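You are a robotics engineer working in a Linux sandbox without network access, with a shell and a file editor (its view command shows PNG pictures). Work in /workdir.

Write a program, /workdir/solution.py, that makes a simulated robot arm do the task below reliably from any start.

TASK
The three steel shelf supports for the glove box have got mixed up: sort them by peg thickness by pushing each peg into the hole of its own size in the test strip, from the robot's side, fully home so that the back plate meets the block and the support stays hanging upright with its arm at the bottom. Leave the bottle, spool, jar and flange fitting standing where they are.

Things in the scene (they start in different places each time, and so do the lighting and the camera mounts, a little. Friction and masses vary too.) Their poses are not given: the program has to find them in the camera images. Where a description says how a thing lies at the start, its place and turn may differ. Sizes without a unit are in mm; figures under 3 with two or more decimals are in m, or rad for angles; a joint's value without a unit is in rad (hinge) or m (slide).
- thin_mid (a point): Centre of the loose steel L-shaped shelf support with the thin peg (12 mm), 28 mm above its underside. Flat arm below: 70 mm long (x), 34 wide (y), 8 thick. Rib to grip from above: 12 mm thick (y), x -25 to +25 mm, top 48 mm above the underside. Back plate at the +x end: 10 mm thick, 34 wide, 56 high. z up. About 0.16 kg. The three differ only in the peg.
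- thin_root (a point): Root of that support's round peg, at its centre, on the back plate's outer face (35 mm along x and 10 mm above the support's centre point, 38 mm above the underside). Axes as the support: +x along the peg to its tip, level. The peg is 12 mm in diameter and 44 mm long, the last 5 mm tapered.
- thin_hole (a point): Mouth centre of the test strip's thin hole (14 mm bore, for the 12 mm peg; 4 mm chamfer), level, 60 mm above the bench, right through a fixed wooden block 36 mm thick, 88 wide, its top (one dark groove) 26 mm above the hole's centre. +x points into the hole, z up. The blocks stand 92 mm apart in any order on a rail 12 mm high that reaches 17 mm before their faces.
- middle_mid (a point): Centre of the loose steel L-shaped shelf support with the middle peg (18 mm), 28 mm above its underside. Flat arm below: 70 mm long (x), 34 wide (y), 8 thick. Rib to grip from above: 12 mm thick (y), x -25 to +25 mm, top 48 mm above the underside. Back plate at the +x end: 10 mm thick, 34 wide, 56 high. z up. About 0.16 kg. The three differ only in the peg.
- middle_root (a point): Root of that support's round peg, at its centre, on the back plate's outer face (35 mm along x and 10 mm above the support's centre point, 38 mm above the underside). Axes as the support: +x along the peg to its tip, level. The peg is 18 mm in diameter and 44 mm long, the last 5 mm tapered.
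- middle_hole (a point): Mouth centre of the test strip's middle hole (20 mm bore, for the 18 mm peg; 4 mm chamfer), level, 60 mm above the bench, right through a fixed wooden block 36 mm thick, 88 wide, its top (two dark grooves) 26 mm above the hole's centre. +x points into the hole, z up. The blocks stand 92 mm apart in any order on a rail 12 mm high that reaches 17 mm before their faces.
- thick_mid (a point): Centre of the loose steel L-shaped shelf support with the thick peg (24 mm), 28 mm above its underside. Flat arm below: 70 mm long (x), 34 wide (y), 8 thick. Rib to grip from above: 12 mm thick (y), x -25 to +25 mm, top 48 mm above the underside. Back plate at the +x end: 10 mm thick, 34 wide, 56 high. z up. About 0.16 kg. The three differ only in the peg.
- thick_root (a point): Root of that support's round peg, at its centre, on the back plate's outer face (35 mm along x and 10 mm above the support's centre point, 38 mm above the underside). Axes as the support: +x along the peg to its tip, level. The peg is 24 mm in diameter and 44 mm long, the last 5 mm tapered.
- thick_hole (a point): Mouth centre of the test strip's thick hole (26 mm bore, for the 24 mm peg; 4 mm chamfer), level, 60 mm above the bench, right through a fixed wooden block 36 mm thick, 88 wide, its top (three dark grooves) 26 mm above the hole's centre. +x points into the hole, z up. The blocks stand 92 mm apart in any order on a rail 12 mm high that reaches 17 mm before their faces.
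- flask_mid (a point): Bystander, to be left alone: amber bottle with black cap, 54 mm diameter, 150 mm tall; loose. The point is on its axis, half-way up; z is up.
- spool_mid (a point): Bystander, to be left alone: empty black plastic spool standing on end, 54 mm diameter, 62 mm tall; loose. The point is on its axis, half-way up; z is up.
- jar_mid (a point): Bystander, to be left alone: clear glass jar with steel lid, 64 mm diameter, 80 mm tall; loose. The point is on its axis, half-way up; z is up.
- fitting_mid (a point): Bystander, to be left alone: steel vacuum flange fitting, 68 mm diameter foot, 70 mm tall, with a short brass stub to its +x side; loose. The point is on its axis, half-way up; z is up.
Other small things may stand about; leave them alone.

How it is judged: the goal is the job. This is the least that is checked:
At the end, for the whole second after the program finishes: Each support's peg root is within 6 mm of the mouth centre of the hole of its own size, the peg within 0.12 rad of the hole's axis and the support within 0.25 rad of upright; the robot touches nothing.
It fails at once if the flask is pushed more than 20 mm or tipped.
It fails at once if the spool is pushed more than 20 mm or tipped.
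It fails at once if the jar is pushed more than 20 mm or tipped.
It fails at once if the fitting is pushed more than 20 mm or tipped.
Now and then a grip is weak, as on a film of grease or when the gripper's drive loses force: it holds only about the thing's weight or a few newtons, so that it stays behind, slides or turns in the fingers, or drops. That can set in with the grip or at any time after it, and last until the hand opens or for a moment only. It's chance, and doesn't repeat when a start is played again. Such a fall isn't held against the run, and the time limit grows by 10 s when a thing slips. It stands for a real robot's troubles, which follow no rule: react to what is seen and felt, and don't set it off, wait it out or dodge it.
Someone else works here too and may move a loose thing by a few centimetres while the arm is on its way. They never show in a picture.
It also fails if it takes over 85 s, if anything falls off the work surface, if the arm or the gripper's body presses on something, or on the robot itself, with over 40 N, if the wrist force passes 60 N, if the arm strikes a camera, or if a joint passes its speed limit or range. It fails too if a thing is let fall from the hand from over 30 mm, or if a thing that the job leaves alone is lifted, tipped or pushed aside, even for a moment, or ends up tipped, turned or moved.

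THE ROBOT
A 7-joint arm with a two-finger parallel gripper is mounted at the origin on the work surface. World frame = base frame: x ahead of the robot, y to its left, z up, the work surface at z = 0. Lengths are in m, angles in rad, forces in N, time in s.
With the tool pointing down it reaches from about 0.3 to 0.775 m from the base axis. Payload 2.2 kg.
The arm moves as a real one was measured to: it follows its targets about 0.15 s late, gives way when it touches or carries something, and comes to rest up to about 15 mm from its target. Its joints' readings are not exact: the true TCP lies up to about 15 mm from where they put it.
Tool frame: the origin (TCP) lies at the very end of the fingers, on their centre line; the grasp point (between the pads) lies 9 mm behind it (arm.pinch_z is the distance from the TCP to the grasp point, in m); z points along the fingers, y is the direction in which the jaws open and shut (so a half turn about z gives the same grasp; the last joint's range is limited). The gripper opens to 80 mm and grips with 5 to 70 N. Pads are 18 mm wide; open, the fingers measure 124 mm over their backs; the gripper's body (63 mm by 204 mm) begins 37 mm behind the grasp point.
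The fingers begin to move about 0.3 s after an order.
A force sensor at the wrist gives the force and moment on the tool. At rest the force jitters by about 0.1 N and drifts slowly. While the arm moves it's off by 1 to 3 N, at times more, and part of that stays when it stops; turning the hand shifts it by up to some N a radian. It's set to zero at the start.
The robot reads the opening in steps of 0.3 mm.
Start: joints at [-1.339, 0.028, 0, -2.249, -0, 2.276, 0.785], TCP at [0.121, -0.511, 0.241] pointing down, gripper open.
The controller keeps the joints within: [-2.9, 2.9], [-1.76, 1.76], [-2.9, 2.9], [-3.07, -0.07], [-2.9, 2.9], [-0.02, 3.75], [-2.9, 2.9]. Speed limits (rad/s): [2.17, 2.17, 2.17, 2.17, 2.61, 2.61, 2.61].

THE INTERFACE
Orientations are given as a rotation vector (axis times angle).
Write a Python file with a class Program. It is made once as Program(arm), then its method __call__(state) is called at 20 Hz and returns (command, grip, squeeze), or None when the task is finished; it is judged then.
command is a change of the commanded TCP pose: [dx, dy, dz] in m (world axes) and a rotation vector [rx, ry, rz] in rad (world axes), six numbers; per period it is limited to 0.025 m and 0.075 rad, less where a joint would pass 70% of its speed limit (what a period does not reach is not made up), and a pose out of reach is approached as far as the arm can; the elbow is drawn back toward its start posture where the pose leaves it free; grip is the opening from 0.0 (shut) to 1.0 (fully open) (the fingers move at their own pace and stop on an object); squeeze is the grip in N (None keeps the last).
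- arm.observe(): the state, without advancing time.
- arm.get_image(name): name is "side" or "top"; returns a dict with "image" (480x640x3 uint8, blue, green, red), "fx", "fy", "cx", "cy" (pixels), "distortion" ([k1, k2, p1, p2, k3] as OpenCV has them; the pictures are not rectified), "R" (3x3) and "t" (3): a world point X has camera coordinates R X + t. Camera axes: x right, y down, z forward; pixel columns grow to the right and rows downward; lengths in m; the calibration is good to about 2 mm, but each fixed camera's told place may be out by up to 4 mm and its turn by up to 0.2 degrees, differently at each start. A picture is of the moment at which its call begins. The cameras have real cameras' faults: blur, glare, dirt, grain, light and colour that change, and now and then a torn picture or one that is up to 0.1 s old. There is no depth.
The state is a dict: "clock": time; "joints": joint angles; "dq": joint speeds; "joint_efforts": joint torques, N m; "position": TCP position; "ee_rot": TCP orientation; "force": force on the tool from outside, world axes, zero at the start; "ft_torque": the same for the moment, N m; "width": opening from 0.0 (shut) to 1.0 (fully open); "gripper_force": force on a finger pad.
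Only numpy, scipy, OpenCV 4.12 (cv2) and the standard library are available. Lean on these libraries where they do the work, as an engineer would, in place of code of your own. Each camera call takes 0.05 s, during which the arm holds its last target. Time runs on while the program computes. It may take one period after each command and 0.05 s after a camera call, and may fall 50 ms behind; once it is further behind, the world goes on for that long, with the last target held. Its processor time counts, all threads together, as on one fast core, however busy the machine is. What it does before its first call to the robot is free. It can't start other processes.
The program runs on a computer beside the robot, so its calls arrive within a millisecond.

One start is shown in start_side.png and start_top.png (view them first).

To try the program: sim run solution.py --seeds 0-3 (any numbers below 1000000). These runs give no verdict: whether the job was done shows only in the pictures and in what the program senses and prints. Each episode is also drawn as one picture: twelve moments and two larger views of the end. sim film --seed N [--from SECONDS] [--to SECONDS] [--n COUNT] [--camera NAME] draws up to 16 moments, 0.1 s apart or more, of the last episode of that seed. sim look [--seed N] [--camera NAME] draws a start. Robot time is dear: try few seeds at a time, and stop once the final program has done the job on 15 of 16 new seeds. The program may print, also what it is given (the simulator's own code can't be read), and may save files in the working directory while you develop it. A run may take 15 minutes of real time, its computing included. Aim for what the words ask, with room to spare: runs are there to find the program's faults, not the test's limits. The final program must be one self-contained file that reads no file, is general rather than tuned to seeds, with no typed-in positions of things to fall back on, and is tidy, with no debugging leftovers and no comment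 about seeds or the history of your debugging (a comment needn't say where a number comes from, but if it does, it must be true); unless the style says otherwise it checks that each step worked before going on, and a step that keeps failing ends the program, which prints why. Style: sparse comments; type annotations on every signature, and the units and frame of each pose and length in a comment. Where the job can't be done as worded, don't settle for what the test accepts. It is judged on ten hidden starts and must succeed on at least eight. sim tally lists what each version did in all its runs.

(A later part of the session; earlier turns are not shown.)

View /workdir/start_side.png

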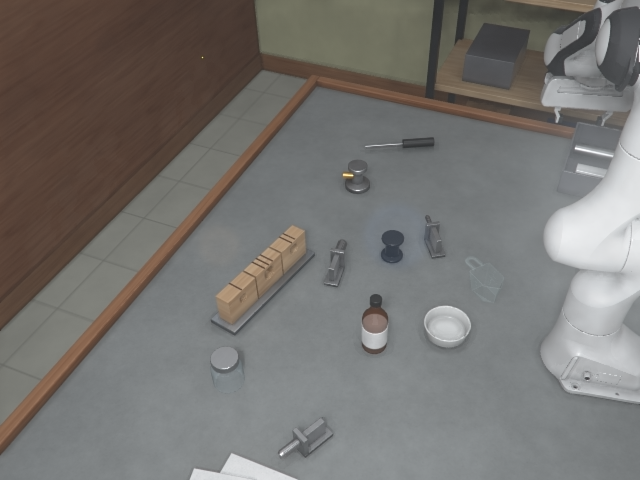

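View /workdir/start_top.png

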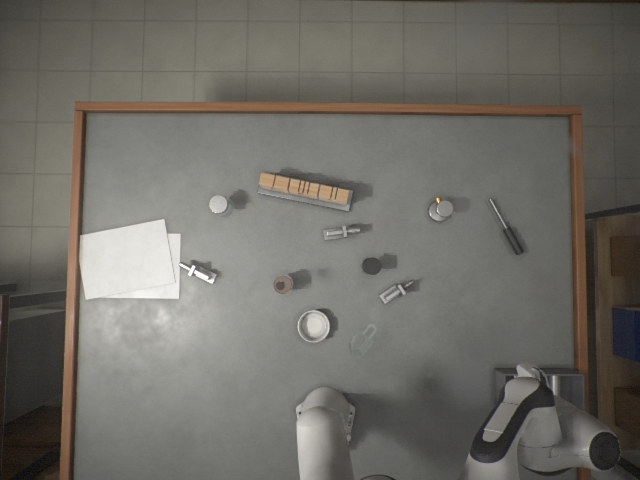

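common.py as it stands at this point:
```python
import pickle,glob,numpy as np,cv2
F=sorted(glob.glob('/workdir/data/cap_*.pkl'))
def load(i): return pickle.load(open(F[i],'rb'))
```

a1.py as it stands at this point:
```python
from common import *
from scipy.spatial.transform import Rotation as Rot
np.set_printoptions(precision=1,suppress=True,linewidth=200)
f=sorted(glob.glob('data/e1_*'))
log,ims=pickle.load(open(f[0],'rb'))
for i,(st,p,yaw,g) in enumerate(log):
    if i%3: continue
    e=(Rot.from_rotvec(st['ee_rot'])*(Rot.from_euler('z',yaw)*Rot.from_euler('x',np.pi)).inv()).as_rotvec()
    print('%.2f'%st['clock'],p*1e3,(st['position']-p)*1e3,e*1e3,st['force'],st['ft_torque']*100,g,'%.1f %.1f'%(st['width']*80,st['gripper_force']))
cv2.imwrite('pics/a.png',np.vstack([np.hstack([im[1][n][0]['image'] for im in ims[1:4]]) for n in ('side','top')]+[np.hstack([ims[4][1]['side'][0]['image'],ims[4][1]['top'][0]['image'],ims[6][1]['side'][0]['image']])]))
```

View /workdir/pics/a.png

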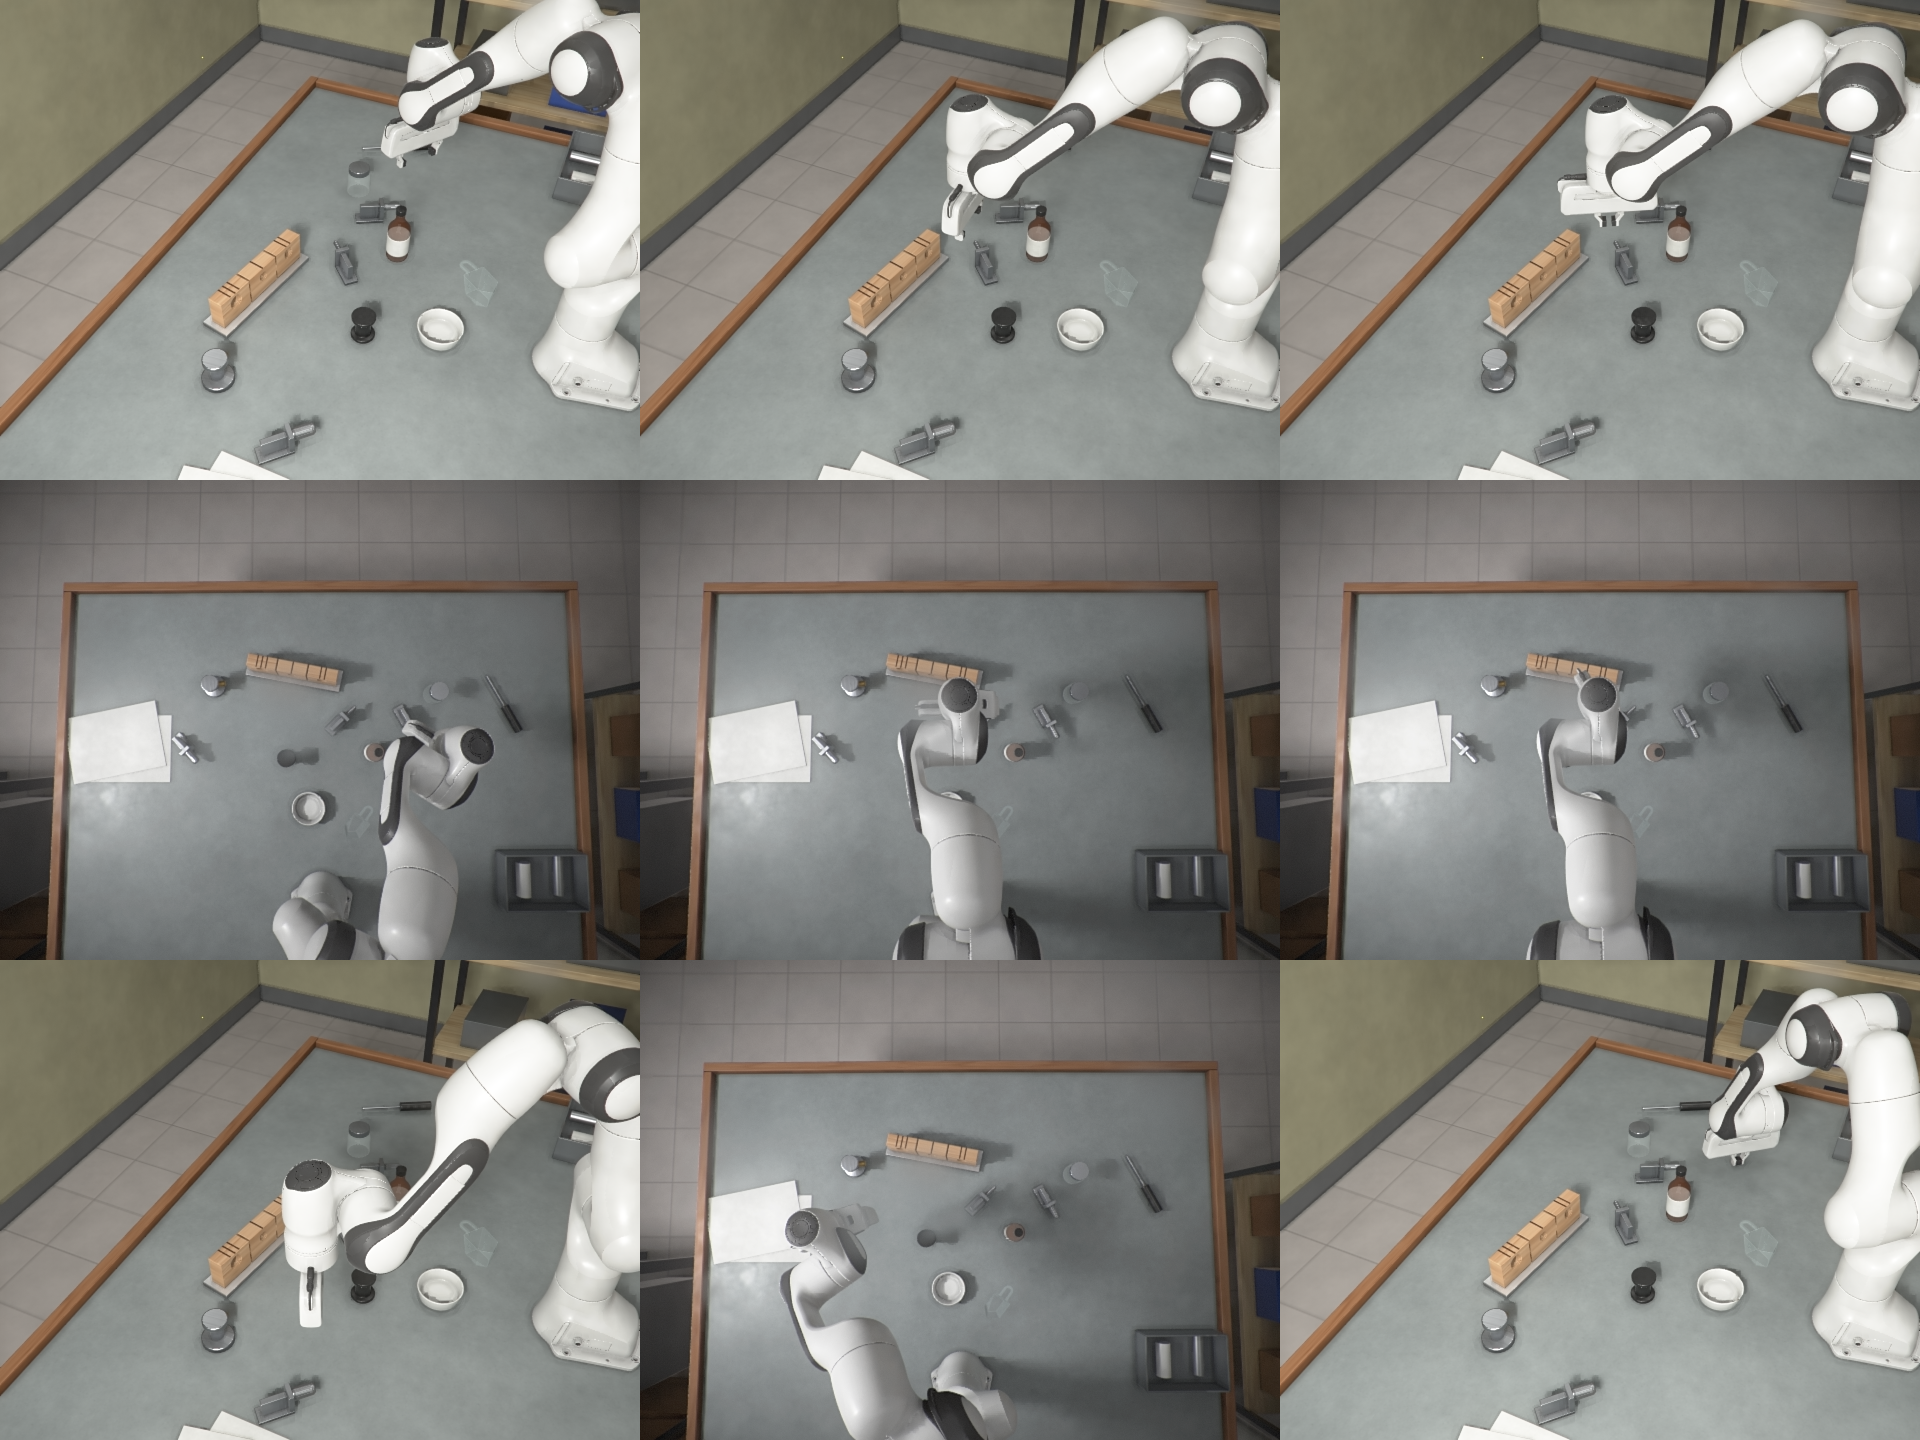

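```bash
cd /workdir; cat > vis.py <<'E'
from __future__ import annotations

import itertools
from dataclasses import dataclass
from typing import Any, Callable, Generator, Optional, Sequence

import cv2
import numpy as np
from scipy import ndimage, optimize
from scipy.spatial.transform import Rotation

Array = np.ndarray
cv2.setNumThreads(1)

NAMES = ("thin", "middle", "thick")
PEG_RADII = (0.006, 0.009, 0.012)
PEG_Z, PEG_ROOT, PEG_TIP = 0.038, 0.035, 0.079
SUPPORT_BOXES = np.array([[[-35, -17, 0], [35, 17, 8]], [[-25, -6, 0], [25, 6, 48]],
                          [[25, -17, 0], [35, 17, 56]]]) / 1000
HOLE_Z, BLOCK_TOP, PITCH = 0.060, 0.086, 0.092
STRIP_BOXES = np.array([[[0, -136, 12], [36, 136, 86]]]) / 1000
WORKSPACE = np.array([[0.22, -0.56], [0.80, 0.56]])
CELL = 0.003


def wrap(angle: Any) -> Any:
    return (angle + np.pi) % (2 * np.pi) - np.pi


def rot_z(yaw: Any) -> Array:
    return Rotation.from_rotvec(np.multiply.outer(yaw, [0.0, 0.0, 1.0])).as_matrix()


class View:
    """An undistorted picture at twice its size, with its camera and its edge field."""

    def __init__(self, frames: list[dict], shift: Array) -> None:
        first = frames[0]
        k = np.array([[first["fx"], 0, first["cx"]], [0, first["fy"], first["cy"]], [0, 0, 1]])
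        big = np.array([[2, 0, 0.5], [0, 2, 0.5], [0, 0, 1]]) @ k
        rotation = np.asarray(first["R"])
        self.eye = -rotation.T @ first["t"] + shift
        self.matrix = big @ np.c_[rotation, -rotation @ self.eye]
        images = [f["image"] for f in frames]
        if len(images) == 3:
            a, b, c = images
            images = [np.maximum(np.minimum(a, b), np.minimum(np.maximum(a, b), c))]
        maps = cv2.initUndistortRectifyMap(k, np.asarray(first["distortion"]), None, big, (1280, 960), cv2.CV_16SC2)
        self.colour = cv2.remap(images[0], *maps, cv2.INTER_LINEAR)
        grey = cv2.cvtColor(images[0].astype(np.float32), cv2.COLOR_BGR2GRAY)
        self.log = cv2.GaussianBlur(cv2.remap(np.log(grey + 20), *maps, cv2.INTER_CUBIC), (0, 0), 0.8)
        self.field = edge_field(self.log, 0.5)

    def project(self, points: Array) -> Array:
        h = points @ self.matrix[:, :3].T + self.matrix[:, 3]
        return h[..., :2] / h[..., 2:]

    def sample(self, image: Array, points: Array) -> Array:
        return cv2.remap(image, self.project(points).astype(np.float32), None, cv2.INTER_LINEAR)

    def plan(self, image: Array, low: Array, shape: tuple[int, int], z: float, cell: float = CELL) -> Array:
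        """The plane at height z, resampled with rows along world x and columns along world y from low."""
        to_world = np.array([[0, cell, low[0]], [cell, 0, low[1]], [0, 0, z], [0, 0, 1]])
        return cv2.warpPerspective(image, self.matrix @ to_world, shape[::-1],
                                   flags=cv2.INTER_LINEAR | cv2.WARP_INVERSE_MAP, borderMode=cv2.BORDER_REPLICATE)


def edge_field(log_image: Array, pixel: float) -> Array:
    """Saturating edge strength times the cosine and sine of twice the gradient's angle."""
    gx = cv2.Scharr(log_image, cv2.CV_32F, 1, 0, scale=1 / (32 * pixel))
    gy = cv2.Scharr(log_image, cv2.CV_32F, 0, 1, scale=1 / (32 * pixel))
    size = cv2.magnitude(gx, gy)
    knee = 0.04 + 2 * float(np.median(size[::5, ::5]))
    gain = 1 / ((size + 0.3 * knee) * (size + knee))
    return cv2.merge([(gx * gx - gy * gy) * gain, 2 * gx * gy * gain])


def inside(points: Array, boxes: Array) -> Array:
    p = points[..., None, :]
    return ((p > boxes[:, 0]) & (p < boxes[:, 1])).all(-1).any(-1)


def hidden(points: Array, eye: Array, boxes: Array) -> Array:
    """Whether the boxes stand between each point and the eye, all in one frame."""
    ray = (eye - points)[:, None, None, :] + 1e-9
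    t = (boxes + np.array([[2e-4], [-2e-4]]) - points[:, None, None, :]) / ray
    return (np.maximum(t.min(2).max(-1), 0) < t.max(2).min(-1)).any(-1)


def box_edges(boxes: Array, step: float) -> tuple[Array, Array]:
    """Points and tangents along the creases of a union of boxes."""
    points, tangents = [], []
    for box, axis in itertools.product(boxes, range(3)):
        u, v = np.eye(3)[[(axis + 1) % 3, (axis + 2) % 3]]
        n = max(1, round((box[1, axis] - box[0, axis]) / step))
        along = np.outer(box[0, axis] + (np.arange(n) + 0.5) / n * (box[1, axis] - box[0, axis]), np.eye(3)[axis])
        for a, b in itertools.product(box, box):
            line = along + a * u + b * v
            filled = sum(inside(line + 1e-4 * (i * u + j * v), boxes).astype(int) for i in (-1, 1) for j in (-1, 1))
            points.append(line[filled == 1])
            tangents.append(np.tile(np.eye(3)[axis], (len(points[-1]), 1)))
    return np.vstack(points), np.vstack(tangents)


Edges = tuple[Array, Array]
Model = Callable[[Array], Edges]
SUPPORT_EDGES = box_edges(SUPPORT_BOXES, 0.003)
STRIP_EDGES = box_edges(STRIP_BOXES, 0.004)


def join(*parts: Edges) -> Edges:
    return np.vstack([p for p, _ in parts]), np.vstack([t for _, t in parts])


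def seen(edges: Edges, eye: Array, boxes: Array) -> Edges:
    keep = ~hidden(edges[0], eye, boxes)
    return edges[0][keep], edges[1][keep]


def peg_edges(eye: Array, radius: float) -> Edges:
    across = np.array([0, PEG_Z - eye[2], eye[1]])
    across *= radius / np.linalg.norm(across)
    axis = np.array([[x, 0, PEG_Z] for x in np.arange(PEG_ROOT + 0.004, PEG_TIP - 0.005, 0.003)])
    sides = np.vstack([axis + across, axis - across])
    return seen((sides, np.tile([1.0, 0, 0], (len(sides), 1))), eye, SUPPORT_BOXES)


def support_model(radius: float) -> Model:
    def edges(eye: Array) -> Edges:
        body = seen(SUPPORT_EDGES, eye, np.vstack([SUPPORT_BOXES, [[[PEG_ROOT, -0.8 * radius, PEG_Z - 0.8 * radius], [PEG_TIP, 0.8 * radius, PEG_Z + 0.8 * radius]]]]))
        return join(body, peg_edges(eye, radius))
    return edges


def strip_model(eye: Array) -> Edges:
    points, tangents = seen(STRIP_EDGES, eye, STRIP_BOXES)
    keep = points[:, 2] > 0.013
    return points[keep], tangents[keep]


def lathe_model(rings: Sequence[tuple[float, float, bool]], walls: Sequence[tuple[float, float, float]]) -> Model:
    """Rings (radius, height, wholly visible) and walls (radius, bottom, top) of an upright round thing."""
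    def edges(eye: Array) -> Edges:
        toward = np.arctan2(eye[1], eye[0])
        parts = []
        for radius, z, whole in rings:
            a = toward + np.arange(-1, 1, 0.004 / (radius * np.pi * (1 if whole else 0.5))) * np.pi * (1 if whole else 0.5)
            parts.append((np.c_[radius * np.cos(a), radius * np.sin(a), np.full_like(a, z)], np.c_[-np.sin(a), np.cos(a), 0 * a]))
        if np.hypot(*eye[:2]) > 0.5 * eye[2]:
            for (radius, bottom, top), sign in itertools.product(walls, (-1, 1)):
                z = np.arange(bottom, top, 0.005)
                parts.append((np.c_[0 * z - sign * radius * np.sin(toward), 0 * z + sign * radius * np.cos(toward), z], np.tile([0, 0, 1.0], (len(z), 1))))
        return join(*parts)
    return edges


def responses(view: View, edges: Edges, origins: Array, rotations: Array) -> Array:
    """How well the picture's edges agree with each model point (columns) for each pose (rows)."""
    points, tangents = edges
    m = view.matrix[:, :3] @ rotations
    h = points.astype(np.float32) @ m.transpose(0, 2, 1).astype(np.float32) + (origins @ view.matrix[:, :3].T + view.matrix[:, 3]).astype(np.float32)[:, None]
    uv = h[..., :2] / h[..., 2:]
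    t = tangents @ m[0].T
    d = t[:, :2] - uv[0] * t[:, 2:]
    length2 = (d ** 2).sum(1) + 1e-9
    weight = np.minimum(1, np.sqrt(length2) / view.matrix_scale) if False else 1
    want = np.c_[d[:, 1] ** 2 - d[:, 0] ** 2, -2 * d[:, 0] * d[:, 1]] / length2[:, None]
    field = cv2.remap(view.field, uv, None, cv2.INTER_LINEAR)
    return field[..., 0] * want[:, 0].astype(np.float32) + field[..., 1] * want[:, 1].astype(np.float32)


def visible_edges(view: View, model: Model, origin: Array, rotation: Array) -> Edges:
    points, tangents = model((view.eye - origin) @ rotation)
    ray = (view.eye - origin) @ rotation
    keep = np.abs(tangents @ ray) < 0.9 * np.linalg.norm(ray)
    return points[keep], tangents[keep]


def climb(score: Callable[[Array], Array], start: Array, steps: Array, rounds: int = 4, reach: int = 2) -> tuple[Array, float]:
    """Maximises a batch score on ever finer grids."""
    axes = [sorted(range(-reach, reach + 1), key=abs) if s else [0] for s in steps]
    grid = np.array(list(itertools.product(*axes))) * steps
    best, value = np.asarray(start, float), 0.0
    for i in range(rounds):
        trial = best + grid * 0.55 ** i
        values = score(trial)
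        best, value = trial[values.argmax()], float(values.max())
    return best, value


def fit(views: Sequence[View], model: Model, pose: Array, steps: Sequence[float], rounds: int = 4) -> tuple[Array, float]:
    """Refines a pose (x, y, yaw) on the bench and gives its mean edge agreement."""
    edges = [visible_edges(v, model, np.r_[pose[:2], 0], rot_z(pose[2])) for v in views]

    def score(poses: Array) -> Array:
        origins, rotations = poses * [1, 1, 0], rot_z(poses[:, 2])
        return np.mean([responses(v, e, origins, rotations).mean(1) for v, e in zip(views, edges)], 0)
    return climb(score, pose, np.asarray(steps), rounds)


def find_strip(view: View) -> Array:
    shape = tuple(((WORKSPACE[1] - WORKSPACE[0]) / CELL).astype(int))
    plan = view.plan(view.colour, WORKSPACE[0], shape, BLOCK_TOP).astype(np.float32)
    warmth = (plan[..., 2] - plan[..., 0]) / (plan.sum(-1) + 30)
    warmth = cv2.GaussianBlur(warmth - np.median(warmth), (0, 0), 1)
    level = ndimage.uniform_filter(warmth, (7, 40)).max()
    mask = cv2.morphologyEx((warmth > 0.5 * level).astype(np.uint8), cv2.MORPH_CLOSE, np.ones((3, 5), np.uint8))
    contour = max(cv2.findContours(mask, cv2.RETR_EXTERNAL, cv2.CHAIN_APPROX_NONE)[0], key=cv2.contourArea)
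    (col, row), size, angle = cv2.minAreaRect(contour)
    yaw = -((np.radians(angle) + np.pi / 4) % (np.pi / 2) - np.pi / 4)
    centre = WORKSPACE[0] + CELL * np.array([row, col])
    return np.r_[centre - 0.018 * np.array([np.cos(yaw), np.sin(yaw)]), yaw]
E
cat > t1.py <<'E'
from common import *
from vis import *
import time
np.set_printoptions(precision=1,suppress=True,linewidth=200)
def draw(v,im,model,pose,col=(0,0,255)):
    R=rot_z(pose[2]);o=np.r_[pose[:2],0]
    p=v.project(visible_edges(v,model,o,R)[0]@R.T+o)
    for q in p: im[int(np.clip(round(q[1]),0,959)),int(np.clip(round(q[0]),0,1279))]=col
def crop(v,im,p,s=70,f=2):
    c=v.project(np.array(p)); return cv2.resize(cv2.getRectSubPix(im,(2*s,2*s),(round(c[0])-.5,round(c[1])-.5)),None,fx=f,fy=f,interpolation=cv2.INTER_NEAREST)
if __name__=='__main__':
  out=[]
  for i in range(16):
    d=load(i);t=time.time()
    top=View(d['top'][:3],np.zeros(3));side=View(d['side'][:3],np.zeros(3))
    t1=time.time()
    p0=find_strip(top); p,s=fit([top],strip_model,p0,[.002,.002,.01],5)
    q=p
    def sc(P): return responses(side,visible_edges(side,strip_model,np.r_[p[:2],0],rot_z(p[2])),P*[1,1,0],rot_z(P[:,2])).mean(1)
    q,_=climb(sc,p,np.array([.002,.002,0]),1,7)
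    q,s2=fit([side],strip_model,q,[.001,.001,.005],4)
    print(i,p*1e3,(p-p0)*1e3,(q-p)*1e3,'%.2f %.2f'%(s,s2),t1-t,time.time()-t1)
    a=top.colour.copy();draw(top,a,strip_model,p);b=side.colour.copy();draw(side,b,strip_model,q)
    out.append(np.hstack([crop(top,a,np.r_[p[:2],.06],120,1),crop(side,b,np.r_[p[:2],.06],120,1)]))
  cv2.imwrite('pics/a.png',np.vstack([np.hstack(out[i:i+4]) for i in range(0,16,4)]))
E
python3 t1.py
```

View /workdir/pics/a.png

```text
0 [ 673.8   89.9 -193.3] [5.1 0.5 4.1] [-9.8  3.1  1.9] 0.35 0.37 0.8057126998901367 0.01838994026184082
1 [613.2  92.2 178.6] [  8.3   2.2 -14.1] [-0.6 -6.8  2.3] 0.55 0.53 0.2645530700683594 0.015027284622192383
2 [ 629.4    6.7 -170.3] [ 4.5  1.4 -2.1] [0.9 6.1 8.1] 0.45 0.37 0.38304781913757324 0.01491546630859375
3 [585.6 -25.1  36. ] [4.4 0.2 1.6] [-0.4 -2.6 -5. ] 0.50 0.52 0.18804192543029785 0.015412569046020508
4 [ 658.3  -91.9 -166.3] [  6.    1.4 -13.7] [2.  3.5 2.9] 0.44 0.46 0.09081840515136719 0.015778779983520508
5 [598.3 126.6 -97.7] [  4.5  -0.3 -11.7] [-0.6  0.4 14. ] 0.45 0.33 0.09023237228393555 0.015408992767333984
6 [669.9  99.1 -52. ] [ 4.9  1.2 -3.2] [ 2.9  0.  -5. ] 0.36 0.42 0.08871936798095703 0.01565098762512207
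7 [ 621.7   25.4 -106.3] [ 4.2  0.6 -3.2] [ 3.3  3.6 -1.9] 0.45 0.41 0.09248113632202148 0.016153573989868164
8 [593.6 -20.3 117.1] [1.5 1.7 6.4] [-2.4 -5.4 -0.7] 0.27 0.42 0.09206080436706543 0.015828847885131836
9 [625.7 -92.5 108.9] [5.6 4.  3.2] [-6.8 11.7  7.9] 0.41 0.43 0.11157369613647461 0.01577305793762207
10 [ 592.9   42.9 -139.2] [ 2.5 -0.2  5.2] [-4.   9.4  1.5] 0.39 0.41 0.09151911735534668 0.015663623809814453
11 [ 675.7   57.1 -128.5] [ 7.4 -1.3 -2.2] [2.6 3.4 7.1] 0.39 0.46 0.15738749504089355 0.022118091583251953
12 [ 553.    84.6 -190.5] [ 3.9  4.3 -7.4] [7.6 0.6 5. ] 0.37 0.43 0.09024691581726074 0.015089035034179688
13 [676.2  23.5 -94.8] [2.9 2.6 1.7] [-6.2 -1.1  0. ] 0.39 0.49 0.09316682815551758 0.015181779861450195
14 [653.3  61.  143.2] [ 2.6  2.2 -0.9] [ 4.2 -4.5  5. ] 0.44 0.37 0.18951153755187988 0.014862537384033203
15 [ 677.1  -29.  -179.9] [ 7.4 -1.5  5.4] [-4.2  2.2  0. ] 0.50 0.48 0.09150052070617676 0.015231847763061523
```

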